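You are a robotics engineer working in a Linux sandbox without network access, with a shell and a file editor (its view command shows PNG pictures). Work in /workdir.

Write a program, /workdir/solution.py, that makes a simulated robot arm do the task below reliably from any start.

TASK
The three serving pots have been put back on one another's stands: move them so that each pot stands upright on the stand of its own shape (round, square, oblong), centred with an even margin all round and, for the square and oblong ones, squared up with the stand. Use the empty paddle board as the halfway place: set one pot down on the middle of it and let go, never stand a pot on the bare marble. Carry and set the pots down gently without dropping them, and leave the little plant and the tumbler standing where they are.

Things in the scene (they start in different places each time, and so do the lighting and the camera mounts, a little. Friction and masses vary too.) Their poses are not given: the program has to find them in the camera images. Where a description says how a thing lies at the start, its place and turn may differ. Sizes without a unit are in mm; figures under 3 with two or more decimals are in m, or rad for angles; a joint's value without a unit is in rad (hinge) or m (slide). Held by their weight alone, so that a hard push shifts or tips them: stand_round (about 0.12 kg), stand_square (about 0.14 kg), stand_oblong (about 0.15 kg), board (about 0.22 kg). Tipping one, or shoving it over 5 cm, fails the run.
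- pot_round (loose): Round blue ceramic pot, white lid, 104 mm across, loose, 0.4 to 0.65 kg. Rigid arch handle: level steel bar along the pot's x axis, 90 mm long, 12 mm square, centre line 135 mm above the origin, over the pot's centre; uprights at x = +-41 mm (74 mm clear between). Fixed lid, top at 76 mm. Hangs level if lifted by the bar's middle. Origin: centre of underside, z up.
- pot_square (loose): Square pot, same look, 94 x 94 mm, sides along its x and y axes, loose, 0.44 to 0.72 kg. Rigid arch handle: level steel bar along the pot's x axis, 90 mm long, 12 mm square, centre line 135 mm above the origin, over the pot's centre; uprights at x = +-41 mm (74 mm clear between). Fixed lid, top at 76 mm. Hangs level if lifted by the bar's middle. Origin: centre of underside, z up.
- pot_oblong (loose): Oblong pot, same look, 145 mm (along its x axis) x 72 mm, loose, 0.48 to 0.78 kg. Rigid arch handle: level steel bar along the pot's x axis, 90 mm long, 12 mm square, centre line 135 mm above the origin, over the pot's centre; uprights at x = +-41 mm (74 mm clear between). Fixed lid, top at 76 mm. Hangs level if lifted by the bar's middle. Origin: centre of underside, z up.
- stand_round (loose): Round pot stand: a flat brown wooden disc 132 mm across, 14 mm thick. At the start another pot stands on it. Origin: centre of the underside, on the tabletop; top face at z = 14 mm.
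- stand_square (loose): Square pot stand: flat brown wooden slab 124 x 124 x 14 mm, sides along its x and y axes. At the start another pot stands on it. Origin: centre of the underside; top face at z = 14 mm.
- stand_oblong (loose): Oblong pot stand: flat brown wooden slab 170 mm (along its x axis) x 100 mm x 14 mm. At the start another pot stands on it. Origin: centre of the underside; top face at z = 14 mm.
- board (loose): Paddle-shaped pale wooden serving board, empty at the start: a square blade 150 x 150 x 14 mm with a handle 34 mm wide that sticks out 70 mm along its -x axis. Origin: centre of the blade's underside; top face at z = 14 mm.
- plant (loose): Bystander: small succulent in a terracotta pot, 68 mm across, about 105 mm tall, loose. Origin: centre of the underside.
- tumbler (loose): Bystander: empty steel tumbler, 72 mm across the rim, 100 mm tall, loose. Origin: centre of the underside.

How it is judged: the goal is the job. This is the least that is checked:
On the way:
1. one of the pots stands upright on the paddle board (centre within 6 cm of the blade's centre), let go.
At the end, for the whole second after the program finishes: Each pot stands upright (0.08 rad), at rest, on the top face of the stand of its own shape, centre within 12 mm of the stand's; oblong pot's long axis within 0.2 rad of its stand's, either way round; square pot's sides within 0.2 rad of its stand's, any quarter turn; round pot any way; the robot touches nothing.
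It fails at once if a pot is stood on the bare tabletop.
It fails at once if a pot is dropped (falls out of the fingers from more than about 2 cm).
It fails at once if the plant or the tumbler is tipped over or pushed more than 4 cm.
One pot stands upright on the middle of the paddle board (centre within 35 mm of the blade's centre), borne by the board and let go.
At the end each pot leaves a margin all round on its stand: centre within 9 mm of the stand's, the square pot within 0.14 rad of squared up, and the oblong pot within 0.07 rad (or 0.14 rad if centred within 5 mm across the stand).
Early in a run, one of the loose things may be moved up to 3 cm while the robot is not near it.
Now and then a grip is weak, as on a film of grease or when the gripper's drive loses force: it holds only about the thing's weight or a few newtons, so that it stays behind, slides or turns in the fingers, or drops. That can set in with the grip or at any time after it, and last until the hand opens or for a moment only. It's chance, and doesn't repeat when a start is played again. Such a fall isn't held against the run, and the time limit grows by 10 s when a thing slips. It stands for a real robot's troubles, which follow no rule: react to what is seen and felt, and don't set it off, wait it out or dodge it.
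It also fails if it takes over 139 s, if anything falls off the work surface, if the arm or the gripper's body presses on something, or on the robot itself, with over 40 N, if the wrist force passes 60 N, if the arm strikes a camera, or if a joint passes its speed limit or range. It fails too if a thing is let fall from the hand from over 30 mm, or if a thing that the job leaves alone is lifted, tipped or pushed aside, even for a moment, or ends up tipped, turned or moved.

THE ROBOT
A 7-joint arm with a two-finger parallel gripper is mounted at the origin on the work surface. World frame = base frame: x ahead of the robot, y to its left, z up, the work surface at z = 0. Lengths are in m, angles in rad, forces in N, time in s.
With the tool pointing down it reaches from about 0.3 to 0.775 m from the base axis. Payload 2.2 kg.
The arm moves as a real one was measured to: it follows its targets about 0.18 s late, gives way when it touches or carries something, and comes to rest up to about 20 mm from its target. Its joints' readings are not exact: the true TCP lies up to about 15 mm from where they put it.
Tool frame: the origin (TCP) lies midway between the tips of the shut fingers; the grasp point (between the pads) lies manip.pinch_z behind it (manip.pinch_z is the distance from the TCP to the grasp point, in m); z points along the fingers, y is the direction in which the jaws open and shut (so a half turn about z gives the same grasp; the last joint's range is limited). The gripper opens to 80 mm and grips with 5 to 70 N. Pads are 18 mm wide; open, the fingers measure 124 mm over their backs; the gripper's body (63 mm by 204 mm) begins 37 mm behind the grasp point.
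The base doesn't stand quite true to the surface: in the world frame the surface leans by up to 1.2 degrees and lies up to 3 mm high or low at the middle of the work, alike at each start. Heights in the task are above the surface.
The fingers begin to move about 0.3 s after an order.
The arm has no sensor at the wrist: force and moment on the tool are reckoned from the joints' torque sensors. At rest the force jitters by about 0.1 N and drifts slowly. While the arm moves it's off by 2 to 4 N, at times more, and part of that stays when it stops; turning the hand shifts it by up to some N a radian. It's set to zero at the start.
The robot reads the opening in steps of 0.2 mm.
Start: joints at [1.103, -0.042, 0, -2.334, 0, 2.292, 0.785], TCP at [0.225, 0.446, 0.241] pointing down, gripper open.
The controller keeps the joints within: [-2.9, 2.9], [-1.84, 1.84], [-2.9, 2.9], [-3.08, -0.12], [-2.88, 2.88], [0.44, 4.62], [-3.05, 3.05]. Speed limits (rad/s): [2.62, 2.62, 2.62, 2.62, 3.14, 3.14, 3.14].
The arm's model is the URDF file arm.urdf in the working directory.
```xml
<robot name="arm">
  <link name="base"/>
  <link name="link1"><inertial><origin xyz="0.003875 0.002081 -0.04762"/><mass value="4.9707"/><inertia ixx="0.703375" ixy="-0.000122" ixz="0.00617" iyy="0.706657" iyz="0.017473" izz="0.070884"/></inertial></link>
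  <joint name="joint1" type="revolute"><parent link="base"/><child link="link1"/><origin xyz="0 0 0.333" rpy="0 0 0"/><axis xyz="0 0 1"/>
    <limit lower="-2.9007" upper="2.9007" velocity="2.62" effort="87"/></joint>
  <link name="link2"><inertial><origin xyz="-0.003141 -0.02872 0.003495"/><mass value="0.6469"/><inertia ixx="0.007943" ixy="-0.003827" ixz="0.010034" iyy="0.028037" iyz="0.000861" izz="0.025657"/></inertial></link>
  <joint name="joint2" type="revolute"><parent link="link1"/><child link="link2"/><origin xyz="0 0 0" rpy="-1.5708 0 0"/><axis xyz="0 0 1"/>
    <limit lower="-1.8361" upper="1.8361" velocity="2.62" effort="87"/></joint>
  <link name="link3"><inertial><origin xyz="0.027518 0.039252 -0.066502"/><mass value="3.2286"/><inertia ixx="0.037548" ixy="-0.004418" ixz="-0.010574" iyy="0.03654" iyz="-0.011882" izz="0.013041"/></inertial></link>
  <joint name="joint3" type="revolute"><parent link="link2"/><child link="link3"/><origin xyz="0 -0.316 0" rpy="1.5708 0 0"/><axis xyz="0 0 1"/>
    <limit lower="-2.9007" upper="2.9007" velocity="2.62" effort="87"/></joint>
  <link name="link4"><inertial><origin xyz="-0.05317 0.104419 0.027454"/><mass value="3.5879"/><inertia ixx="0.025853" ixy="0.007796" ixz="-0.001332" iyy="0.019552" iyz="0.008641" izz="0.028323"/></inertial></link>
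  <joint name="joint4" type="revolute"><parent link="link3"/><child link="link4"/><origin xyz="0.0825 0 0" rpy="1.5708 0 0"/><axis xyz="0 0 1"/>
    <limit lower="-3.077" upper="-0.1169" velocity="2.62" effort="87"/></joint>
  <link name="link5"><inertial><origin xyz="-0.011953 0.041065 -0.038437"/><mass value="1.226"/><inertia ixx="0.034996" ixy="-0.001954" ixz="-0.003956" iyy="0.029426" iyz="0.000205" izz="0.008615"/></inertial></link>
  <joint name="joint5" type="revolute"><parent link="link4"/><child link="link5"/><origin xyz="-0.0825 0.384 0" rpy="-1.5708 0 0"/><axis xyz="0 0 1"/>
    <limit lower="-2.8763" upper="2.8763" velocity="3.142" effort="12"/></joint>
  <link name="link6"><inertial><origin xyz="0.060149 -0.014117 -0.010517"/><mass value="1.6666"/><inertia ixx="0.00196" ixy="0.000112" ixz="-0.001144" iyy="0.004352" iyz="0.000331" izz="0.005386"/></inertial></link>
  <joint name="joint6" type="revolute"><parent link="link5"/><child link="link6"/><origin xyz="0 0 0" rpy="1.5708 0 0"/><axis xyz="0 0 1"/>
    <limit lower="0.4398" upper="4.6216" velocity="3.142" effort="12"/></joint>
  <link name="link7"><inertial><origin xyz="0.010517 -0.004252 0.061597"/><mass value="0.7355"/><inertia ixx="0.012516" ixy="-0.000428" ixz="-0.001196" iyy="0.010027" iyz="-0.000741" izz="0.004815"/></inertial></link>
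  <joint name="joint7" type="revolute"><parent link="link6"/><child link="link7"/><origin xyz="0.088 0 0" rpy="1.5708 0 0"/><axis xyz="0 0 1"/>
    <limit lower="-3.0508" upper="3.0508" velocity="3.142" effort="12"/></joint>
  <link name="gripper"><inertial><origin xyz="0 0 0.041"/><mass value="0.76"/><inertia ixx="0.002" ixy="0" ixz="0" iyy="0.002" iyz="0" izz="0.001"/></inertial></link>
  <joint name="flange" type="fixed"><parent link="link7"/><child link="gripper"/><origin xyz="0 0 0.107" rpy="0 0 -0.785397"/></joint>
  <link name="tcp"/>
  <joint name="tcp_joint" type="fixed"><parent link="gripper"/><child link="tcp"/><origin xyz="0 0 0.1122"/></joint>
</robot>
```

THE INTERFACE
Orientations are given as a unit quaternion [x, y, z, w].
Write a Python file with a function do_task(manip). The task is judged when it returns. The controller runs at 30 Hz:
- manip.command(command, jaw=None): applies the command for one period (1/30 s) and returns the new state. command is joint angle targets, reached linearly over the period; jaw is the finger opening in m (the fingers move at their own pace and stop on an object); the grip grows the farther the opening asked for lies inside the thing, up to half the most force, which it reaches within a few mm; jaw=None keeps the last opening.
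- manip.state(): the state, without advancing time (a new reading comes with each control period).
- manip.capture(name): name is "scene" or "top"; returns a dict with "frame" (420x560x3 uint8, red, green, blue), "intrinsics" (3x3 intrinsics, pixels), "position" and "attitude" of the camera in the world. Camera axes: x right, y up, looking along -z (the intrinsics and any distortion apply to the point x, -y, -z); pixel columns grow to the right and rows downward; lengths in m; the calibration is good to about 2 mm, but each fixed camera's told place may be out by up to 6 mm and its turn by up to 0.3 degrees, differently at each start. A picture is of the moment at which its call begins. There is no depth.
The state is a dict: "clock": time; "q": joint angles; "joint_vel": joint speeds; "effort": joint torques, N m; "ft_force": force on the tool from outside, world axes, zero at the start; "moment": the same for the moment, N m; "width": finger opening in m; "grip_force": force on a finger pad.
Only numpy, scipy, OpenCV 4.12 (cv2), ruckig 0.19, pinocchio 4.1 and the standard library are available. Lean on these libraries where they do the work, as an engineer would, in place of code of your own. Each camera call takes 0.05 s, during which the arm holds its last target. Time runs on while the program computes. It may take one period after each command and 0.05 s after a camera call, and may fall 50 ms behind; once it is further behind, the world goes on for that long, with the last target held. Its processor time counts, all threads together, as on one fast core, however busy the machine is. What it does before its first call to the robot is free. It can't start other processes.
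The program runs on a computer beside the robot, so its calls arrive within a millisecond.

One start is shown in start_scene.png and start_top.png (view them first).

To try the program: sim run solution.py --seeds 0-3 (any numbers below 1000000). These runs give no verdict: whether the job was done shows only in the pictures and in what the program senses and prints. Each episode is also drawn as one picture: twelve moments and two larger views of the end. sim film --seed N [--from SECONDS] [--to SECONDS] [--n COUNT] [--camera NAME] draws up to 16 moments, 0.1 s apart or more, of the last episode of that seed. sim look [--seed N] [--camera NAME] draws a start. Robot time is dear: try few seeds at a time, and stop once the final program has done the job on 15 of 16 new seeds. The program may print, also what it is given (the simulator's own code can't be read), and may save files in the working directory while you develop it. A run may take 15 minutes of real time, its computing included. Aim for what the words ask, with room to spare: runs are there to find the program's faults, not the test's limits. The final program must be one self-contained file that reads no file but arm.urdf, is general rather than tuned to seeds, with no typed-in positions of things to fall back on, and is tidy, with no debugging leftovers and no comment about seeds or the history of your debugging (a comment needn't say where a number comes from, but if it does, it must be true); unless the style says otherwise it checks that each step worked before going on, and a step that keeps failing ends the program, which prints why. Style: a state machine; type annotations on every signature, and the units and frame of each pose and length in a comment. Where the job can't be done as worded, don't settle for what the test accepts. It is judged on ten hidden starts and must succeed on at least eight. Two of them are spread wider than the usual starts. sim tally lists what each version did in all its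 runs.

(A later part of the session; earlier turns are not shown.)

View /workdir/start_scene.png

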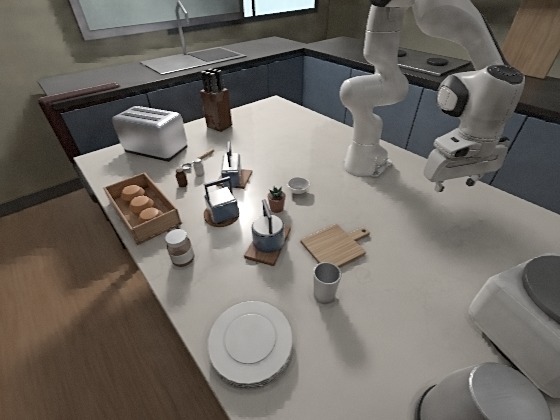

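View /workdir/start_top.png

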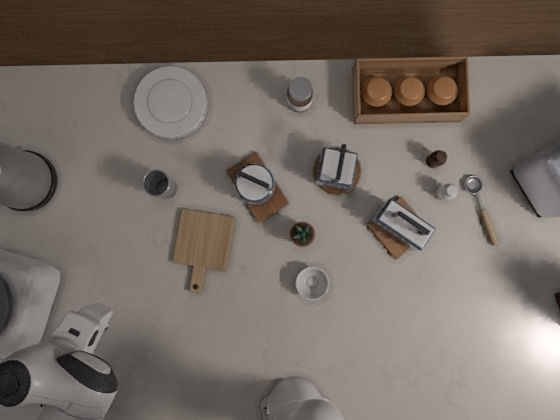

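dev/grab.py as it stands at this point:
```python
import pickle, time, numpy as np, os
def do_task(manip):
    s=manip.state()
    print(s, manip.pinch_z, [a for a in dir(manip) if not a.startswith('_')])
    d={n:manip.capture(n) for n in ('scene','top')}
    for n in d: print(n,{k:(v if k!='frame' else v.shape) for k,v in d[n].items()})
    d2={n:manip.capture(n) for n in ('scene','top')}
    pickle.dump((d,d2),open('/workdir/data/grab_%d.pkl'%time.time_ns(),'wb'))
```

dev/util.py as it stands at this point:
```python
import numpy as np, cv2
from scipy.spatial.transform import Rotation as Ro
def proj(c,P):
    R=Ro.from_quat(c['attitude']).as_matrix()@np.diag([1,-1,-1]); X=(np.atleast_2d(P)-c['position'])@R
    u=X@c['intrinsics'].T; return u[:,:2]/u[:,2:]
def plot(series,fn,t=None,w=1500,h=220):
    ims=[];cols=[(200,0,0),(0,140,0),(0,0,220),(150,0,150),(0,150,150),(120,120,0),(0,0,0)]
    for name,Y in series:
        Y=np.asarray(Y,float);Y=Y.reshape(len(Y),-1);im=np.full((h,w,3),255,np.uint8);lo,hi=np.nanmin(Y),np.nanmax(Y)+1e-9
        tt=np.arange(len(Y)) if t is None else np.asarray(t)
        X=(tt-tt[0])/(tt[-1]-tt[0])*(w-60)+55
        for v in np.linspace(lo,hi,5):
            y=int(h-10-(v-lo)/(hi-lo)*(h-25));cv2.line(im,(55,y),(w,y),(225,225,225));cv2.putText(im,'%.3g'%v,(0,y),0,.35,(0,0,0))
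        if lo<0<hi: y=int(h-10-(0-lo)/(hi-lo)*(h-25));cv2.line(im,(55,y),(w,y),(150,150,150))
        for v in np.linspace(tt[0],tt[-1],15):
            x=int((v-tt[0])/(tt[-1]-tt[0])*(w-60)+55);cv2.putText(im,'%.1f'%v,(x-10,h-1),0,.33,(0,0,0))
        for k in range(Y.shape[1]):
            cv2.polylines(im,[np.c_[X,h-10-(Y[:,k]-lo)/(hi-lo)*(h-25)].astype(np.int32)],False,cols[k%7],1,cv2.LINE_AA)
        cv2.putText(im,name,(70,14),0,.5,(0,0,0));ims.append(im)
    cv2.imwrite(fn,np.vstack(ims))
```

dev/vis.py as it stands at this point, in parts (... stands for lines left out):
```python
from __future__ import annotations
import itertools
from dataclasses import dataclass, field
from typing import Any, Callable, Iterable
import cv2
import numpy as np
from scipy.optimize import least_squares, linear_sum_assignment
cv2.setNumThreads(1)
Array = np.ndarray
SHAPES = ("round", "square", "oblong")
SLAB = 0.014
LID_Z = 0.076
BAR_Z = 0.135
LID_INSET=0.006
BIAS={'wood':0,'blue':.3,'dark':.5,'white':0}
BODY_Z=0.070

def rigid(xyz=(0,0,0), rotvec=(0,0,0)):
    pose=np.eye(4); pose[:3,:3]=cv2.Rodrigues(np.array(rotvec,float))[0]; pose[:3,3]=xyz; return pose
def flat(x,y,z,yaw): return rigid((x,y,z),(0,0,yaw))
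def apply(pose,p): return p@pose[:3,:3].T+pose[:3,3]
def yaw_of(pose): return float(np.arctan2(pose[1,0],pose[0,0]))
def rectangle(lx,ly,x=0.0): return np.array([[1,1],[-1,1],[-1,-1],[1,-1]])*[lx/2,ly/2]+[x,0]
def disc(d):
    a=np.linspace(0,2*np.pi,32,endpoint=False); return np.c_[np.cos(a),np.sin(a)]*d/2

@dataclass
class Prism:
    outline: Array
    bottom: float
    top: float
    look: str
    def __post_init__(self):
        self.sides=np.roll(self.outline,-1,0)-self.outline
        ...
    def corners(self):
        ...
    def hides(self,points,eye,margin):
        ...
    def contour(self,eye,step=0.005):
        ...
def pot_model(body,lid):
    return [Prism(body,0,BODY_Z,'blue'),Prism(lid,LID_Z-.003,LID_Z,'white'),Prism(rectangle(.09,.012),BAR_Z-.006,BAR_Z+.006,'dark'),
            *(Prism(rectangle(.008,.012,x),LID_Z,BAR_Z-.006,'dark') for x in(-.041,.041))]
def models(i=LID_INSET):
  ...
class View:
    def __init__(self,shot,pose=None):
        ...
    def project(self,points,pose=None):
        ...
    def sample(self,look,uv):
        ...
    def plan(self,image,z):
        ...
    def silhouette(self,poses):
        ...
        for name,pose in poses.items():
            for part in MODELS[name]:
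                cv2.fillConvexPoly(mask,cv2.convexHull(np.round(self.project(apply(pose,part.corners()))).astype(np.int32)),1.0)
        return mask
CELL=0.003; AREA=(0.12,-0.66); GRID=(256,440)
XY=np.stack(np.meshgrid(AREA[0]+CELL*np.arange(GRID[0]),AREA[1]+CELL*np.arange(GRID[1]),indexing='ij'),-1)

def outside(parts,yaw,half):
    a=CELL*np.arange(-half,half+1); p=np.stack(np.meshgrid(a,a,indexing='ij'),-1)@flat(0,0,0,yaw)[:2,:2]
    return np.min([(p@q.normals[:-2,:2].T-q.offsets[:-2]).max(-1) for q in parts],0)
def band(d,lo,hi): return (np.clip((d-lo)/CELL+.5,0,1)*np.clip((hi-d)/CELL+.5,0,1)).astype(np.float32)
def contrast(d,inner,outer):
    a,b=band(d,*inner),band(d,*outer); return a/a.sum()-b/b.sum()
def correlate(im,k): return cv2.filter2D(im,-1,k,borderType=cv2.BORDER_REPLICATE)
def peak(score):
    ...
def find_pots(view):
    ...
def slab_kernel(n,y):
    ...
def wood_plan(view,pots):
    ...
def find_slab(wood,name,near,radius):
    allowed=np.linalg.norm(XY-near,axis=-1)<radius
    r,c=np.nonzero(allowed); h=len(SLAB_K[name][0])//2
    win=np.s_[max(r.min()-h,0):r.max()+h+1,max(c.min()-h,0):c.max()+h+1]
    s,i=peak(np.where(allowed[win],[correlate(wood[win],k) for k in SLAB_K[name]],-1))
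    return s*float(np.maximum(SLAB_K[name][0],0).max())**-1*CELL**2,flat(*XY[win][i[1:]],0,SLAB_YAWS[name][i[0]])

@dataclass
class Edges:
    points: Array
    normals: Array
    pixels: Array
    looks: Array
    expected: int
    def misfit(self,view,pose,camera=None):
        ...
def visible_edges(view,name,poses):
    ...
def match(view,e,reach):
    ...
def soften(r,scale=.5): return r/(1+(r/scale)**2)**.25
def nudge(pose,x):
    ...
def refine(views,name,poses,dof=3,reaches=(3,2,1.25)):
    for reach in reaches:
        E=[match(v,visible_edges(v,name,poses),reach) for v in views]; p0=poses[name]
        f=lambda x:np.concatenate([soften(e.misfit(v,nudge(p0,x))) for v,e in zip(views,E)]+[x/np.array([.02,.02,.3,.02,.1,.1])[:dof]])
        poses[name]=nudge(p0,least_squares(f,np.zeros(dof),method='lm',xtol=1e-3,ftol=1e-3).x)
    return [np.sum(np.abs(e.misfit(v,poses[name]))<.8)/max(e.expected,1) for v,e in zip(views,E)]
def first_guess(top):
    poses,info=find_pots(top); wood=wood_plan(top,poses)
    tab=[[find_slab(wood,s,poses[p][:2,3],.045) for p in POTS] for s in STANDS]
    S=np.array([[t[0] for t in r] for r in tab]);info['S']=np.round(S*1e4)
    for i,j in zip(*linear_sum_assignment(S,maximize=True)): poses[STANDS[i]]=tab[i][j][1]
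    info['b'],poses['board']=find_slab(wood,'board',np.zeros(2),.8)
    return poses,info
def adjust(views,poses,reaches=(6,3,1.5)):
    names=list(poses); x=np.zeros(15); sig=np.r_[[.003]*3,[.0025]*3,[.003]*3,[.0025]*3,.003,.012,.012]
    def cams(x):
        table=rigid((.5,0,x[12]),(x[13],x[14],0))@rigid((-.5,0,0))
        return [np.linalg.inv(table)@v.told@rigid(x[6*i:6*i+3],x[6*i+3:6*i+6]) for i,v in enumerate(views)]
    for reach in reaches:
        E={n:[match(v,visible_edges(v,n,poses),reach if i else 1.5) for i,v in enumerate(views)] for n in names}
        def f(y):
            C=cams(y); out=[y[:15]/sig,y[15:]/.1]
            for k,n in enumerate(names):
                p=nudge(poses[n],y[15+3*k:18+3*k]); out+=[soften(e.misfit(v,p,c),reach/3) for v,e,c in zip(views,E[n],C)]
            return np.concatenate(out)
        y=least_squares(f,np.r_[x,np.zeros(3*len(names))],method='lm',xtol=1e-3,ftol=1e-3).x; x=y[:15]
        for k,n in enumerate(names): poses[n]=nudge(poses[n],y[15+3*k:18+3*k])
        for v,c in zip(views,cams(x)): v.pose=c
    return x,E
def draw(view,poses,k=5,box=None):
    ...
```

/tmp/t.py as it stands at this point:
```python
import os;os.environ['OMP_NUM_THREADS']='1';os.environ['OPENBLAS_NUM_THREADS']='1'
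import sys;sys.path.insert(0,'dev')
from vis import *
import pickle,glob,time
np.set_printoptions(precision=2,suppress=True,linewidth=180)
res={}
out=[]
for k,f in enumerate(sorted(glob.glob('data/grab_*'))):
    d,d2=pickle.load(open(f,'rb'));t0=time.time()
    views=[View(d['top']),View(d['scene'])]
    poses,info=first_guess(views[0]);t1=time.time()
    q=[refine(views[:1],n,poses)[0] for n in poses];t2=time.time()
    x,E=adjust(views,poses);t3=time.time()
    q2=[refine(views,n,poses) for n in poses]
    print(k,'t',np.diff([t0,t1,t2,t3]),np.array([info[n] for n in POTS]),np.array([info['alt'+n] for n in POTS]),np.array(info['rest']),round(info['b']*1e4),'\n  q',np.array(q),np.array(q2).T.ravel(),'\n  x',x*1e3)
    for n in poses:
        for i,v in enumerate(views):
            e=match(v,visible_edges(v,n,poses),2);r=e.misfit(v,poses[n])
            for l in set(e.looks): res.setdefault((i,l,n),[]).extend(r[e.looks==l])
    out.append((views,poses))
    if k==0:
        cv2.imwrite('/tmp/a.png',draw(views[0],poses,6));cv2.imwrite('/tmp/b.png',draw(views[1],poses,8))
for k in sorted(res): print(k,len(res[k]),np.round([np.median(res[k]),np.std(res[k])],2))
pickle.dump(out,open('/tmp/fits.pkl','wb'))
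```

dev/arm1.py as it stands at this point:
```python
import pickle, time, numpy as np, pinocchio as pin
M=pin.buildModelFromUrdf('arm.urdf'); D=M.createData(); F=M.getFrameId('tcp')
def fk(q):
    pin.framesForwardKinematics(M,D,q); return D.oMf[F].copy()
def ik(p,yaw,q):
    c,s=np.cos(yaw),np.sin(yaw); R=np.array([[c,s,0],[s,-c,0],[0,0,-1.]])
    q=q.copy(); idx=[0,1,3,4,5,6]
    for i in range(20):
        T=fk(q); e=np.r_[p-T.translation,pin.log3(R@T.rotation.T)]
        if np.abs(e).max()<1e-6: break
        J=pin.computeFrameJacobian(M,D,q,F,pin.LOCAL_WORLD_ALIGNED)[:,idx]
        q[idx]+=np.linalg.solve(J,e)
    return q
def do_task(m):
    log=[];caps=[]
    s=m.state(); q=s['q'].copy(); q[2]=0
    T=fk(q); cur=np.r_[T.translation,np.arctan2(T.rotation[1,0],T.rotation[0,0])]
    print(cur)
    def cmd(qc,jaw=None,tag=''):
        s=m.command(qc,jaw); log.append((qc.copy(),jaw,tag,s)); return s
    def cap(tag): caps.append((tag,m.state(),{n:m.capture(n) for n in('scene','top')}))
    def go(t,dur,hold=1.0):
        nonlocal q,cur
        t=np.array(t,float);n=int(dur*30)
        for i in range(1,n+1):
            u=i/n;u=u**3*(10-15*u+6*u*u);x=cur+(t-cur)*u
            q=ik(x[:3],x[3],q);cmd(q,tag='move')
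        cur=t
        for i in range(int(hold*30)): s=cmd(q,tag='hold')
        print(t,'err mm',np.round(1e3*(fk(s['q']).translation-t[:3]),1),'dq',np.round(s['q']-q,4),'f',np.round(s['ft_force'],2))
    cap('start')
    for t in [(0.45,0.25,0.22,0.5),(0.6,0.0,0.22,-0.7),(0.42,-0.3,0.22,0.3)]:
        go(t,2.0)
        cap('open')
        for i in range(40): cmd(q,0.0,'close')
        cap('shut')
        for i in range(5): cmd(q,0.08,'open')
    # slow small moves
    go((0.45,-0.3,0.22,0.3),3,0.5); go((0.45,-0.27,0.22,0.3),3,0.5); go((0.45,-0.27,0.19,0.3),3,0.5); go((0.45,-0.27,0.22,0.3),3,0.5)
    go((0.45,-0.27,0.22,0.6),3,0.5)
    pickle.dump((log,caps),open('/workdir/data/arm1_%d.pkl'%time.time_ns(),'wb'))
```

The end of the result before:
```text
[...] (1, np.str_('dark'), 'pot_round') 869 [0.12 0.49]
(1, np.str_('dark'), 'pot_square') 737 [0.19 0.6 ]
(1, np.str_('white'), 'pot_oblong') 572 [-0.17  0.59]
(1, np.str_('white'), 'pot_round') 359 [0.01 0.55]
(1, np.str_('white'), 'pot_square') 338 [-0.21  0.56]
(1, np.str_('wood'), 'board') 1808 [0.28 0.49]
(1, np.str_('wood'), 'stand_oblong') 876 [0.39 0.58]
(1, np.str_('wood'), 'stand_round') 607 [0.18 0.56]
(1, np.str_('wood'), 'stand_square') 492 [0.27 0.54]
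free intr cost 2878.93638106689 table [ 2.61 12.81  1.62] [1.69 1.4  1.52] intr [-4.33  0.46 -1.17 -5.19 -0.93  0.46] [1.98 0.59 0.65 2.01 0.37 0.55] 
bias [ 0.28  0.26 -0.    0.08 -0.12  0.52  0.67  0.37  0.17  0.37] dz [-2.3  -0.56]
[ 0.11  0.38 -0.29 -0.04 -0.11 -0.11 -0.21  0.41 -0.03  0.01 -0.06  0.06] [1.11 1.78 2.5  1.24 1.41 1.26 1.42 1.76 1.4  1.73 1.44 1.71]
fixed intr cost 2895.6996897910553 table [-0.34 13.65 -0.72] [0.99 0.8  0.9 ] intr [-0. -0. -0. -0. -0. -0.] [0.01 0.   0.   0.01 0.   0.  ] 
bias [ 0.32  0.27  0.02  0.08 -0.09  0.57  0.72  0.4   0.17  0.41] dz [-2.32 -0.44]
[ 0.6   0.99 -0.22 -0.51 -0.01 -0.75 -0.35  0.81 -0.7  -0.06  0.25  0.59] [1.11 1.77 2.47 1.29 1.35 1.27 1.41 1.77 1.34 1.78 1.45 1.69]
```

```bash
cd /workdir; sim run dev/grab.py --seeds 14-29 | grep -c ran; python3 - <<'E'
s=open('dev/vis.py').read()
a=s.index("def outside(");b=s.index("@dataclass\nclass Edges")
s=s[:a]+'''BINS=16; PAD=56
def edge_plan(view,look,z):
    im=view.plan(view.maps[look],z); gx,gy=cv2.Sobel(im,-1,0,1,scale=-.125),cv2.Sobel(im,-1,1,0,scale=-.125); g=np.hypot(gx,gy); out=[]
    for a in np.arange(BINS)*2*np.pi/BINS:
        along=gx*float(np.cos(a))+gy*float(np.sin(a)); r=np.where(along>.88*g,along**2/(along**2+.06**2),0)
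        out.append(np.pad(.5*(r+cv2.dilate(r,np.ones((3,3),np.uint8))),PAD))
    return out
TURN={'stand_round':1,'stand_square':90,'board':360}
def search(view,name,near=np.zeros(2),radius=.8,count=1):
    z=SLAB*(name in POTS); parts=MODELS[name][1:3] if name in POTS else MODELS[name]
    allowed=np.linalg.norm(XY-near,axis=-1)<radius; r,c=np.nonzero(allowed); r0,r1,c0,c1=r.min(),r.max()+1,c.min(),c.max()+1
    yaws=np.radians(np.arange(0,TURN.get(name,180),5)); score=np.zeros((len(yaws),r1-r0,c1-c0),np.float32); n=0
    cache=view.__dict__.setdefault('cache',{})
    for part in parts:
        key=(part.look,z+part.top)
        if key not in cache: cache[key]=edge_plan(view,*key)
        p,t=part.contour(np.r_[part.outline.mean(0),1.],.011); n+=len(p)
        for k,y in enumerate(yaws):
            cells=np.round(apply(flat(0,0,0,y),p)[:,:2]/CELL).astype(int)+PAD; b=np.round((np.arctan2(-t[:,0],t[:,1])+y)*BINS/2/np.pi).astype(int)%BINS
            for (i,j),o in zip(cells,b): score[k]+=cache[key][o][r0+i:r1+i,c0+j:c1+j]
    best=score.max(0)*allowed[r0:r1,c0:c1]; xy=XY[r0:r1,c0:c1]; out=[]
    for _ in range(count):
        i=np.unravel_index(best.argmax(),best.shape); out.append((best[i]/n,flat(*xy[i],z,yaws[score[:,i[0],i[1]].argmax()])))
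        best[np.linalg.norm(xy-xy[i],axis=-1)<.06]=0
    return out

'''+s[b:]
a=s.index("def first_guess(");b=s.index("def adjust(")
s=s[:a]+'''def first_guess(top):
    poses={};info={}
    for n in POTS+['board']:
        r=search(top,n,count=2);poses[n]=r[0][1];info[n]=[r[0][0],r[1][0]]
    tab=[[search(top,s,poses[p][:2,3],.045)[0] for p in POTS] for s in STANDS]
    S=np.array([[t[0] for t in r] for r in tab]);info['S']=S
    for i,j in zip(*linear_sum_assignment(S,maximize=True)): poses[STANDS[i]]=tab[i][j][1]
    return poses,info
'''+s[b:]
s=s.replace("Prism(lid,LID_Z-.003,","Prism(lid,BODY_Z,").replace("{'wood':0,'blue':.3,'dark':.5,'white':0}","{'wood':0.3,'blue':.7,'dark':.6,'white':0.1}")
open('dev/vis.py','w').write(s)
t=open('/tmp/t.py').read()
a=t.index("    print(k,'t'");b=t.index("    for n in poses:\n")
t=t[:a]+"    print(k,'t',np.diff([t0,t1,t2,t3]),np.array([info[n] for n in POTS+['board']]).ravel(),info['S'].ravel(),'\\n  q',np.array(q2).T.ravel(),'  x',x[12:]*1e3);views[0].cache=None\n"+t[b:]
open('/tmp/t.py','w').write(t)
E
python3 /tmp/t.py
```

```text
16
0 t [0.33 0.06 0.24] [0.77 0.54 0.78 0.57 0.82 0.55 0.82 0.27] [0.35 0.6  0.35 0.36 0.39 0.46 0.68 0.32 0.33] 
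  q [0.83 0.82 0.87 0.93 0.89 0.84 0.97 0.83 0.52 0.7  0.9  0.45 0.71 0.88]   x [-1.65 14.82  4.98]
1 t [0.32 0.06 0.28] [0.8  0.46 0.72 0.6  0.58 0.47 0.76 0.28] [0.37 0.51 0.23 0.35 0.35 0.41 0.66 0.27 0.33] 
  q [0.88 0.82 0.93 0.8  0.92 0.9  0.91 0.77 0.87 0.69 0.89 0.92 0.82 0.69]   x [ 3.24 15.56  1.92]
2 t [0.34 0.07 0.28] [0.74 0.57 0.78 0.58 0.85 0.46 0.78 0.32] [0.36 0.58 0.33 0.41 0.39 0.43 0.66 0.31 0.31] 
  q [0.85 0.93 0.9  0.81 0.76 0.75 0.87 0.92 0.83 0.6  0.76 0.92 0.95 0.93]   x [ 1.81 18.35 -1.71]
3 t [0.33 0.07 0.24] [0.67 0.57 0.78 0.55 0.81 0.46 0.78 0.28] [0.33 0.61 0.44 0.34 0.37 0.59 0.63 0.26 0.31] 
  q [0.82 0.9  0.74 0.87 0.9  0.86 0.95 0.65 0.93 0.58 0.89 0.83 0.85 0.8 ]   x [-0.28 14.7   0.4 ]
4 t [0.34 0.07 0.29] [0.7  0.51 0.84 0.58 0.85 0.46 0.81 0.3 ] [0.35 0.44 0.32 0.38 0.27 0.47 0.68 0.25 0.31] 
  q [0.8  0.85 0.88 0.82 0.91 0.92 0.96 0.67 0.65 0.74 0.9  0.93 0.86 0.74]   x [-0.08  8.85 -0.79]
5 t [0.33 0.06 0.24] [0.81 0.62 0.77 0.58 0.85 0.51 0.76 0.26] [0.39 0.47 0.2  0.36 0.34 0.42 0.59 0.25 0.33] 
  q [0.87 0.86 0.91 0.65 0.69 0.85 0.9  0.87 0.73 0.75 0.93 0.88 0.95 0.84]   x [ 1.04  9.99 -0.42]
6 t [0.33 0.06 0.23] [0.81 0.58 0.8  0.6  0.82 0.47 0.82 0.33] [0.41 0.46 0.45 0.46 0.35 0.51 0.68 0.28 0.34] 
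  q [0.9  0.83 0.82 0.97 0.79 0.89 0.8  0.92 0.81 0.68 0.86 0.82 0.56 0.86]   x [ 0.87  6.83 -2.68]
7 t [0.34 0.07 0.26] [0.71 0.47 0.71 0.57 0.87 0.39 0.78 0.27] [0.29 0.46 0.28 0.32 0.27 0.49 0.62 0.22 0.28] 
  q [0.86 0.79 0.82 0.73 0.91 0.93 0.9  0.92 0.9  0.9  0.91 0.87 0.97 0.76]   x [ 0.54  8.22 -1.26]
8 t [0.34 0.06 0.24] [0.75 0.52 0.8  0.57 0.89 0.47 0.78 0.27] [0.3  0.59 0.28 0.32 0.34 0.43 0.64 0.25 0.28] 
  q [0.83 0.92 0.84 0.79 0.83 0.8  0.92 0.8  0.6  0.87 0.92 0.77 0.78 0.82]   x [-0.26  9.35 -1.23]
9 t [0.33 0.06 0.25] [0.69 0.62 0.82 0.57 0.86 0.46 0.81 0.28] [0.27 0.59 0.42 0.33 0.38 0.56 0.62 0.28 0.32] 
  q [0.8  0.91 0.86 0.86 0.89 0.92 0.95 0.8  0.73 0.67 0.9  0.91 0.86 0.86]   x [ 1.1  19.69 -4.26]
10 t [0.33 0.06 0.24] [0.81 0.5  0.79 0.6  0.85 0.48 0.8  0.26] [0.3  0.46 0.39 0.32 0.28 0.53 0.6  0.27 0.35] 
  q [0.79 0.77 0.92 0.88 0.91 0.85 0.94 0.75 0.52 0.85 0.96 0.8  0.85 0.82]   x [0.81 9.17 2.15]
11 t [0.33 0.06 0.23] [0.77 0.57 0.79 0.58 0.76 0.52 0.82 0.32] [0.35 0.51 0.26 0.39 0.33 0.45 0.67 0.3  0.29] 
  q [0.77 0.91 0.95 0.76 0.86 0.93 0.89 0.61 0.72 0.77 0.88 0.85 0.92 0.67]   x [-2.26  9.25 -2.6 ]
12 t [0.33 0.07 0.25] [0.76 0.49 0.73 0.56 0.89 0.48 0.82 0.32] [0.31 0.53 0.42 0.41 0.32 0.55 0.69 0.26 0.3 ] 
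  q [0.85 0.82 0.91 0.92 0.78 0.86 0.87 0.75 0.85 0.68 0.78 0.85 0.7  0.75]   x [-0.24 10.23 -4.64]
13 t [0.34 0.07 0.26] [0.7  0.57 0.8  0.54 0.83 0.43 0.77 0.29] [0.29 0.51 0.35 0.32 0.33 0.56 0.62 0.27 0.29] 
  q [0.85 0.94 0.93 0.86 0.76 0.92 0.83 0.61 0.82 0.72 0.89 0.76 0.92 0.88]   x [ 1.92  8.53 -4.02]
14 t [0.33 0.07 0.27] [0.79 0.6  0.83 0.6  0.88 0.47 0.84 0.32] [0.3  0.53 0.27 0.34 0.37 0.47 0.65 0.26 0.3 ] 
  q [0.92 0.91 0.86 0.87 0.79 0.94 0.94 0.69 0.51 0.53 0.83 0.57 0.69 0.73]   x [ 0.68 12.84 -2.7 ]
15 t [0.33 0.06 0.23] [0.77 0.57 0.76 0.61 0.82 0.59 0.83 0.28] [0.38 0.55 0.42 0.36 0.33 0.6  0.67 0.3  0.37] 
  q [0.84 0.84 0.85 0.88 0.95 0.89 0.94 0.65 0.74 0.67 0.9  0.9  0.88 0.77]   x [-2.33 14.03 -1.84]
16 t [0.33 0.06 0.27] [0.66 0.52 0.77 0.53 0.83 0.5  0.76 0.29] [0.27 0.48 0.26 0.28 0.3  0.42 0.56 0.26 0.28] 
  q [0.74 0.94 0.94 0.81 0.85 0.94 0.88 0.71 0.61 0.67 0.89 0.89 0.9  0.72]   x [-0.33 15.17 -4.26]
17 t [0.34 0.06 0.23] [0.72 0.5  0.76 0.52 0.84 0.39 0.78 0.33] [0.27 0.31 0.17 0.31 0.22 0.32 0.57 0.17 0.19] 
  q [0.85 0.82 0.88 0.64 0.69 0.76 0.94 0.75 0.95 0.68 0.94 0.77 0.58 0.64]   x [ 0.49 12.71  0.97]
18 t [0.33 0.06 0.25] [0.79 0.59 0.77 0.59 0.83 0.45 0.79 0.26] [0.32 0.61 0.27 0.31 0.38 0.47 0.65 0.28 0.29] 
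  q [0.88 0.88 0.86 0.87 0.86 0.84 0.82 0.62 0.81 0.38 0.84 0.81 0.71 0.77]   x [-2.7  14.32 -5.36]
19 t [0.33 0.07 0.25] [0.71 0.48 0.65 0.55 0.9  0.36 0.79 0.3 ] [0.35 0.3  0.4  0.37 0.19 0.6  0.66 0.16 0.33] 
  q [0.77 0.76 0.94 0.89 0.58 0.88 0.9  0.9  0.66 0.72 0.94 0.97 0.92 0.86]   x [ 1.09  8.59 -4.13]
20 t [0.33 0.06 0.25] [0.77 0.5  0.8  0.61 0.81 0.48 0.76 0.31] [0.3  0.5  0.36 0.31 0.31 0.46 0.66 0.25 0.28] 
  q [0.88 0.89 0.84 0.81 0.76 0.81 0.91 0.84 0.81 0.62 0.86 0.85 0.5  0.67]   x [0.7  9.15 5.7 ]
21 t [0.34 0.06 0.28] [0.76 0.56 0.76 0.55 0.84 0.47 0.76 0.28] [0.24 0.35 0.24 0.3  0.22 0.48 0.63 0.25 0.29] 
  q [0.91 0.85 0.86 0.84 0.75 0.85 0.94 0.66 0.63 0.94 0.83 0.54 0.97 0.82]   x [ 2.26 13.58 -4.46]
22 t [0.34 0.07 0.24] [0.79 0.56 0.78 0.57 0.8  0.46 0.79 0.27] [0.31 0.54 0.35 0.35 0.32 0.48 0.63 0.29 0.34] 
  q [0.83 0.83 0.94 0.8  0.8  0.94 0.9  0.8  0.73 0.69 0.95 0.74 0.69 0.71]   x [ 1.52 10.22 -3.51]
23 t [0.33 0.06 0.23] [0.7  0.52 0.75 0.57 0.78 0.47 0.8  0.31] [0.31 0.58 0.3  0.43 0.38 0.42 0.66 0.28 0.29] 
  q [0.88 0.8  0.86 0.85 0.9  0.89 0.9  0.74 0.72 0.74 0.92 0.83 0.67 0.78]   x [-1.33 13.81 -2.12]
24 t [0.32 0.06 0.25] [0.82 0.46 0.68 0.59 0.87 0.48 0.79 0.27] [0.36 0.32 0.29 0.35 0.2  0.52 0.67 0.21 0.33] 
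  q [0.89 0.79 0.92 0.82 0.66 0.98 0.92 0.75 0.81 0.87 0.93 0.9  0.68 0.82]   x [-2.61 11.18 -0.63]
25 t [0.33 0.06 0.26] [0.73 0.5  0.78 0.56 0.78 0.47 0.78 0.25] [0.31 0.42 0.33 0.32 0.26 0.5  0.58 0.25 0.27] 
  q [0.88 0.9  0.82 0.86 0.89 0.89 0.86 0.78 0.63 0.56 0.91 0.96 0.86 0.64]   x [-2.29 11.5  -0.35]
26 t [0.32 0.06 0.26] [0.83 0.5  0.75 0.63 0.84 0.39 0.8  0.29] [0.3  0.52 0.36 0.37 0.32 0.53 0.66 0.24 0.29] 
  q [0.95 0.85 0.92 0.95 0.86 0.87 0.92 0.63 0.61 0.82 0.88 0.86 0.59 0.82]   x [-1.41  9.19 -2.22]
27 t [0.32 0.06 0.23] [0.64 0.61 0.82 0.59 0.87 0.45 0.79 0.29] [0.35 0.48 0.4  0.36 0.32 0.54 0.67 0.26 0.35] 
  q [0.86 0.8  0.92 0.81 0.89 0.87 0.93 0.79 0.87 0.88 0.94 0.91 0.79 0.82]   x [-0.6   8.99 -2.98]
28 t [0.33 0.06 0.24] [0.79 0.55 0.74 0.61 0.6  0.46 0.81 0.29] [0.38 0.52 0.3  0.37 0.34 0.5  0.67 0.3  0.34] 
  q [0.88 0.91 0.95 0.97 0.88 0.98 0.9  0.83 0.92 0.73 0.95 0.93 0.93 0.69]   x [-1.04  8.63 -0.03]
29 t [0.34 0.07 0.26] [0.81 0.53 0.75 0.58 0.89 0.46 0.79 0.28] [0.35 0.55 0.24 0.32 0.33 0.47 0.68 0.31 0.28] 
  q [0.85 0.82 0.87 0.85 0.88 0.91 0.85 0.74 0.79 0.72 0.93 0.95 0.88 0.81]   x [0.74 9.27 3.58]
(0, np.str_('blue'), 'pot_oblong') 1306 [0.05 0.71]
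(0, np.str_('blue'), 'pot_round') 1108 [-0.33  0.76]
(0, np.str_('blue'), 'pot_square') 1197 [0.02 0.69]
(0, np.str_('dark'), 'pot_oblong') 1355 [-0.01  0.45]
(0, np.str_('dark'), 'pot_round') 1296 [-0.03  0.53]
(0, np.str_('dark'), 'pot_square') 1256 [-0.08  0.52]
(0, np.str_('white'), 'pot_oblong') 2228 [0.02 0.27]
(0, np.str_('white'), 'pot_round') 1461 [-0.    0.25]
(0, np.str_('white'), 'pot_square') 1550 [0.02 0.33]
(0, np.str_('wood'), 'board') 4419 [-0.31  0.47]
(0, np.str_('wood'), 'stand_oblong') 2378 [0.06 0.49]
(0, np.str_('wood'), 'stand_round') 1566 [-0.07  0.55]
(0, np.str_('wood'), 'stand_square') 1597 [0.04 0.53]
(1, np.str_('blue'), 'pot_oblong') 1572 [0.23 0.66]
(1, np.str_('blue'), 'pot_round') 1508 [-0.01  0.71]
(1, np.str_('blue'), 'pot_square') 1358 [0.09 0.68]
(1, np.str_('dark'), 'pot_oblong') 1854 [0.04 0.63]
(1, np.str_('dark'), 'pot_round') 1907 [0.1  0.59]
(1, np.str_('dark'), 'pot_square') 1707 [0.06 0.56]
(1, np.str_('white'), 'pot_oblong') 1342 [0.25 0.51]
(1, np.str_('white'), 'pot_round') 822 [0.37 0.42]
(1, np.str_('white'), 'pot_square') 789 [0.31 0.6 ]
(1, np.str_('wood'), 'board') 3929 [0.12 0.47]
(1, np.str_('wood'), 'stand_oblong') 1955 [0.25 0.59]
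(1, np.str_('wood'), 'stand_round') 1383 [0.08 0.54]
(1, np.str_('wood'), 'stand_square') 1197 [0.18 0.58]
```

```bash
cd /workdir; cat > dev/armsim.py <<'E'
import numpy as np, pinocchio as pin
class Sim:
    pinch_z=.0088
    def __init__(s,delay=.05,fs=1.0):
        s.M=pin.buildModelFromUrdf('/workdir/arm.urdf');s.D=s.M.createData();s.F=s.M.getFrameId('gripper')
        s.q=np.array([1.103,-.042,0,-2.334,0,2.292,.785]);s.v=np.zeros(7);s.t=0;s.ts=[-1,0];s.cs=[s.q.copy()]*2;s.delay=delay
        s.fr=np.array([.7,1.05,.8,.9,.55,.57,.47])*fs;s.bias=np.array([.2,1.2,0,-1.2,0,0,-.05]);s.load=0;s.log=[]
    def state(s): return dict(clock=s.t,q=s.q.copy(),joint_vel=s.v+np.random.randn(7)*.003,ft_force=np.array([0,0,-s.load]),width=.08,grip_force=0)
    def command(s,c,jaw=None):
        s.ts=s.ts[-10:]+[s.t+1/30];s.cs=s.cs[-10:]+[np.array(c)];dt=1/300;C=np.array(s.cs)
        for _ in range(10):
            qd=np.array([np.interp(s.t-s.delay,s.ts,C[:,j]) for j in range(7)])
            J=pin.computeFrameJacobian(s.M,s.D,s.q,s.F,pin.LOCAL_WORLD_ALIGNED)
            K=np.diag([40,30,50,25,35,25,10.])+J.T@np.diag([380]*3+[14]*3)@J;B=np.diag([4,6,5,5,3,2.7,1.])+J.T@np.diag([37]*3+[2]*3)@J
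            Mm=pin.crba(s.M,s.D,s.q).copy();Mm=np.triu(Mm)+np.triu(Mm,1).T+np.eye(7)*.1
            tau=K@(qd-s.q)+s.bias-J[2]*s.load
            A=Mm+dt*B;b=Mm@s.v+dt*tau;Ai=np.linalg.inv(A);f=np.zeros(7);v=Ai@b
            for it in range(15):
                for j in range(7):
                    n=np.clip(f[j]-v[j]/Ai[j,j],-s.fr[j]*dt,s.fr[j]*dt);v+=Ai[:,j]*(n-f[j]);f[j]=n
            s.v=v;s.q=s.q+dt*v;s.t+=dt
        return s.state()
E
cat > dev/ctl.py <<'E'
import numpy as np, pinocchio as pin
from collections import deque
M=pin.buildModelFromUrdf('/workdir/arm.urdf'); D=M.createData(); F=M.getFrameId('tcp'); FG=M.getFrameId('gripper')
from arm1 import fk,ik
FRICTION=np.array([.7,1.05,.8,.9,.55,.57,.47])
class Ctl:
    def __init__(s,m,kp=.5,ki=2.,share=.8,e0=.003,lag=5,lead=0.0):
        s.m=m;s.s=m.state();s.ref=s.s['q'].copy();s.past=deque([s.ref]*lag,maxlen=lag);s.I=np.zeros(7);s.load=0;s.log=[];s.p=(kp,ki,share,e0,lead)
    def step(s,ref,jaw=None):
        kp,ki,share,e0,lead=s.p
        v=(ref-s.ref)*30;s.ref=ref;e=s.past[0]-s.s['q'];s.past.append(ref)
        J=pin.computeFrameJacobian(M,D,ref,FG,pin.LOCAL_WORLD_ALIGNED)
        K=np.diag([40,30,50,25,35,25,10.])+J.T@np.diag([400]*3+[15]*3)@J
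        s.I+=ki/30*K@np.clip(e,-.01,.01)/(1+(np.abs(v).max()/.15)**2)
        tau=s.I+share*FRICTION*np.tanh(v/.01+e/e0)+J[2]*s.load
        c=ref+kp*e+np.linalg.solve(K,tau)+lead*v
        s.s=s.m.command(c,jaw);s.log.append((ref,s.past[0],c,jaw,s.s));return s.s
    def go(s,t,dur,hold=1.,jaw=None):
        T=fk(s.ref);cur=np.r_[T.translation,np.arctan2(T.rotation[1,0],T.rotation[0,0])];t=np.array(t,float);n=int(dur*30);q=s.ref.copy();q[2]=0
        for i in range(1,n+1):
            u=i/n;u=u**3*(10-15*u+6*u*u);x=cur+(t-cur)*u;q=ik(x[:3],x[3],q);s.step(q,jaw)
        E=[]
        for i in range(int(hold*30)): s.step(q,jaw);E.append(np.linalg.norm(fk(s.s['q']).translation-t[:3])*1e3)
        return E
E
cat > /tmp/c.py <<'E'
import os;os.environ['OMP_NUM_THREADS']='1';os.environ['OPENBLAS_NUM_THREADS']='1'
import sys;sys.path.insert(0,'dev')
from ctl import *;from armsim import Sim;from util import plot
import itertools,multiprocessing as mp
np.set_printoptions(precision=1,suppress=True,linewidth=180)
def run(a):
    res=[];dev=[]
    for fs,dl in((1,.05),(.85,.066),(1.2,.04)):
        m=Sim(dl,fs);c=Ctl(m,*a)
        for t,d in[((.45,.25,.22,.5),1.5),((.62,0,.22,-.7),1.5),((.62,0,.15,-.7),1),((.62,.004,.15,-.7),.4),((.42,-.3,.3,.3),2),((.42,-.3,.16,.3),1.3),((.423,-.3,.16,.33),.4)]:
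            E=c.go(t,d,1.5);res.append([E[8],E[14],E[23],max(E[30:])])
        dev.append(max(np.linalg.norm(fk(l[1]).translation-fk(l[4]['q']).translation) for l in c.log)*1e3)
    res=np.array(res);return a,res.mean(0),res.max(0),np.array(dev)
A=[(kp,ki,sh,e0,lag,0) for kp in(0,.7) for ki in (1.5,3) for sh in(.6,.85) for e0 in(.002,.005) for lag in (5,6)]
for r in mp.Pool(4).map(run,A): print(*r)
E
time python3 /tmp/c.py
```

```text
(0, 1.5, 0.6, 0.002, 5, 0) [2.5 2.  1.6 1.5] [6.1 4.6 3.4 3.3] [15.6 20.2 14.3]
(0, 1.5, 0.6, 0.002, 6, 0) [2.4 2.  1.7 1.4] [5.9 4.4 3.4 2.4] [ 8.7 10.4  9.9]
(0, 1.5, 0.6, 0.005, 5, 0) [2.8 2.4 2.  1.8] [6.1 4.6 4.6 4.6] [14.8 19.4 14.1]
(0, 1.5, 0.6, 0.005, 6, 0) [2.7 2.3 2.  1.9] [5.9 5.1 4.7 4.5] [8.8 9.8 9.9]
(0, 1.5, 0.85, 0.002, 5, 0) [1.9 1.3 1.  1. ] [5.  3.4 2.3 2.1] [15.4 20.  12.6]
(0, 1.5, 0.85, 0.002, 6, 0) [1.9 1.6 1.4 1.2] [4.6 3.  2.2 1.9] [8.1 9.8 9.6]
(0, 1.5, 0.85, 0.005, 5, 0) [2.4 1.8 1.5 1.4] [5.  3.6 3.5 3.5] [13.5 19.4 11.3]
(0, 1.5, 0.85, 0.005, 6, 0) [2.3 1.9 1.7 1.5] [4.6 3.8 4.1 4. ] [ 8.4 11.7  9.3]
(0, 3, 0.6, 0.002, 5, 0) [2.9 1.9 1.3 1. ] [5.1 4.4 4.7 4.6] [15.5 19.1 13.6]
(0, 3, 0.6, 0.002, 6, 0) [2.7 1.9 1.4 1. ] [4.9 4.1 3.1 2.8] [10.7 11.6 10.9]
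(0, 3, 0.6, 0.005, 5, 0) [2.9 2.  1.6 1.3] [5.2 5.1 5.1 5.3] [16.5 22.1 13.5]
(0, 3, 0.6, 0.005, 6, 0) [2.9 2.1 1.7 1.4] [5.2 5.4 5.  5.2] [10.2 13.1 10.2]
(0, 3, 0.85, 0.002, 5, 0) [2.  1.3 1.  0.7] [3.6 2.5 1.7 1.2] [15.6 20.5 12.7]
(0, 3, 0.85, 0.002, 6, 0) [2.  1.6 1.1 0.8] [3.4 2.4 2.  1.8] [10.2 10.2 11.5]
(0, 3, 0.85, 0.005, 5, 0) [2.4 1.5 1.2 1. ] [4.1 3.7 3.9 2.3] [15.  20.4 12.6]
(0, 3, 0.85, 0.005, 6, 0) [2.4 1.9 1.4 1.1] [4.3 4.7 4.3 3.2] [11.6 10.5 11.7]
(0.7, 1.5, 0.6, 0.002, 5, 0) [1.2 1.1 1.  1. ] [3.1 2.8 2.2 2. ] [10.2 12.7  8.8]
(0.7, 1.5, 0.6, 0.002, 6, 0) [1.4 1.3 1.1 1. ] [3.  2.7 2.6 2.2] [6.7 7.9 7.5]
(0.7, 1.5, 0.6, 0.005, 5, 0) [1.5 1.4 1.3 1.3] [3.6 3.  2.5 2.3] [ 9.7 13.2  8.6]
(0.7, 1.5, 0.6, 0.005, 6, 0) [1.5 1.4 1.3 1.2] [3.2 2.9 2.5 2.2] [6.9 7.6 7.7]
(0.7, 1.5, 0.85, 0.002, 5, 0) [1.1 1.  0.8 0.8] [2.9 2.8 2.  1.8] [ 9.8 11.2  8.1]
(0.7, 1.5, 0.85, 0.002, 6, 0) [1.2 1.1 1.  0.9] [2.6 2.5 2.  1.9] [5.8 6.6 6.7]
(0.7, 1.5, 0.85, 0.005, 5, 0) [1.2 1.2 1.1 1. ] [3.6 3.1 2.5 2.2] [ 9.8 12.2  7.7]
(0.7, 1.5, 0.85, 0.005, 6, 0) [1.4 1.3 1.2 1.1] [3.1 2.7 2.3 2.1] [5.9 7.  6.8]
(0.7, 3, 0.6, 0.002, 5, 0) [1.3 1.2 0.8 0.7] [2.7 2.2 1.5 1.4] [11.1 12.4  8.5]
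(0.7, 3, 0.6, 0.002, 6, 0) [1.3 1.1 0.8 0.8] [2.7 2.2 1.5 1.4] [6.7 8.9 7.4]
(0.7, 3, 0.6, 0.005, 5, 0) [1.4 1.2 1.  0.8] [2.9 3.2 3.  2.1] [10.5 13.3  8.8]
(0.7, 3, 0.6, 0.005, 6, 0) [1.5 1.4 1.1 0.9] [3.2 3.  2.6 1.9] [6.7 8.9 7.6]
(0.7, 3, 0.85, 0.002, 5, 0) [1.2 0.9 0.7 0.6] [2.3 1.7 1.3 1.2] [ 9.5 11.3  8.2]
(0.7, 3, 0.85, 0.002, 6, 0) [1.3 1.  0.7 0.6] [2.6 2.  1.2 1.1] [6.7 6.5 7.1]
(0.7, 3, 0.85, 0.005, 5, 0) [1.3 1.1 0.9 0.7] [2.9 2.2 1.5 1.3] [11.6 11.8  8.1]
(0.7, 3, 0.85, 0.005, 6, 0) [1.4 1.2 0.9 0.8] [2.8 2.5 1.7 1.3] [6.6 8.  7.4]

real	1m13.377s
user	4m47.259s
sys	0m0.123s
```

```bash
cd /workdir; cat > /tmp/head.py <<'E'
import re
parts=[open(f'/workdir/dev/{n}.py').read() for n in('vis','ctl')]
a=open('/workdir/dev/arm1.py').read();a=a[:a.index('def do_task')]
s=parts[0]+a+parts[1].replace('from arm1 import fk,ik','').replace('/workdir/arm.urdf','arm.urdf')+'''
def do_task(m):
    shots={n:m.capture(n) for n in('top','scene')}
    views=[View(shots['top']),View(shots['scene'])];poses,info=first_guess(views[0])
    for n in poses: refine(views[:1],n,poses)
    x,E=adjust(views,poses)
    c=Ctl(m,.7,2.5,.8,.002,6);caps=[];cam=shots['scene']['position']
    def cap(tag): caps.append((tag,m.state(),{n:m.capture(n) for n in('top','scene')}))
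    def yaw(x,y): return np.arctan2(cam[1]-y,cam[0]-x)
    for x,y,z,d in[(.42,.3,.21,1.3),(.64,.2,.21,1.5),(.45,0,.21,1.5),(.64,-.15,.21,1.5),(.42,-.3,.21,1.5)]:
        E=c.go((x,y,z,yaw(x,y)),d,.7,0.0);print(np.round(E[5::5],1));cap('pose')
    x,y=poses['board'][:2,3];Y=yaw(x,y)
    c.go((x,y,.21,Y),1.8,0);E=c.go((x,y,.045,Y),1.3,.6);cap('above');f0=c.s['ft_force'][2];q=c.ref
    for i in range(150):
        q=ik(np.array([x,y,.045-i*.0005]),Y,q);s=c.step(q)
        if s['ft_force'][2]-f0>3: break
    print('touch',fk(s['q']).translation,x,y);cap('touch')
    c.go((x,y,.1,Y),.7,0)
    pickle.dump((c.log,caps,shots),open('/workdir/data/arm2_%d.pkl'%time.time_ns(),'wb'))
'''
open('/workdir/dev/arm2.py','w').write(s)
E
python3 /tmp/head.py; sim run dev/arm2.py --seeds 0-5
```

```text
seed 0: ran (19.74 s, 0.78 s of it while the program computed)
  peaks (forces smoothed over 0.04 s; joint_speed as a share of its limit): {'wrist_N': 2.78, 'joint_speed': 0.42}
  printed:
    [2.8 2.5 2.  1.4]
    [1.9 1.4 1.4 1.4]
    [1.7 1.7 1.6 1.3]
    [2.2 1.4 1.4 1.4]
    [1.1 1.1 1.1 1.1]
    touch [0.66008557 0.00586833 0.02340448] 0.6602300089691605 0.006078829329161462
seed 1: ran (20.15 s, 0.78 s of it while the program computed)
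  peaks (forces smoothed over 0.04 s; joint_speed as a share of its limit): {'wrist_N': 4.28, 'joint_speed': 0.42}
  printed:
    [2.8 2.5 2.  1.4]
    [1.9 1.4 1.4 1.4]
    [1.7 1.7 1.6 1.3]
    [2.2 1.4 1.4 1.4]
    [1.1 1.1 1.1 1.1]
    touch [ 0.37182754 -0.2466218   0.01738468] 0.3719719559227166 -0.24658528764734
seed 2: ran (19.47 s, 0.77 s of it while the program computed)
  peaks (forces smoothed over 0.04 s; joint_speed as a share of its limit): {'wrist_N': 3.26, 'joint_speed': 0.62}
  printed:
    [2.8 2.5 2.  1.4]
    [2.  1.4 1.4 1.4]
    [1.7 1.7 1.6 1.3]
    [2.2 1.4 1.4 1.4]
    [1.1 1.1 1.1 1.1]
    touch [0.4949522  0.33738738 0.02678795] 0.4950396950163938 0.33781330295261897
seed 3: ran (19.67 s, 0.78 s of it while the program computed)
  peaks (forces smoothed over 0.04 s; joint_speed as a share of its limit): {'wrist_N': 4.07, 'joint_speed': 0.71}
  printed:
    [2.8 2.5 2.  1.4]
    [1.9 1.4 1.4 1.4]
    [1.7 1.7 1.6 1.3]
    [2.2 1.4 1.4 1.4]
    [1.1 1.1 1.1 1.1]
    touch [0.32047212 0.28711384 0.02419966] 0.32044747630861437 0.2875035705111069
seed 4: ran (19.68 s, 0.65 s of it while the program computed)
  peaks (forces smoothed over 0.04 s; joint_speed as a share of its limit): {'wrist_N': 5.16, 'joint_speed': 0.42}
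  printed:
    [2.8 2.5 2.  1.4]
    [1.9 1.4 1.4 1.4]
    [1.7 1.7 1.6 1.3]
    [2.2 1.4 1.4 1.4]
    [1.1 1.1 1.1 1.1]
    touch [0.59320273 0.16258494 0.02487129] 0.593078268664916 0.16277200910905718
seed 5: ran (19.83 s, 0.67 s of it while the program computed)
  peaks (forces smoothed over 0.04 s; joint_speed as a share of its limit): {'wrist_N': 3.72, 'joint_speed': 0.42}
  printed:
    [2.8 2.5 2.  1.4]
    [1.9 1.4 1.4 1.4]
    [1.7 1.7 1.6 1.3]
    [2.2 1.4 1.4 1.4]
    [1.1 1.1 1.1 1.1]
    touch [ 0.5213533  -0.10258765  0.0203299 ] 0.5215986429577683 -0.10250293583173409
seed 0 drawn, picture: /workdir/pics/film_38_0.png
seed 1 drawn, picture: /workdir/pics/film_38_1.png
seed 2 drawn, picture: /workdir/pics/film_38_2.png
seed 3 drawn, picture: /workdir/pics/film_38_3.png
seed 4 drawn, picture: /workdir/pics/film_38_4.png
seed 5 drawn, picture: /workdir/pics/film_38_5.png
6 run
```

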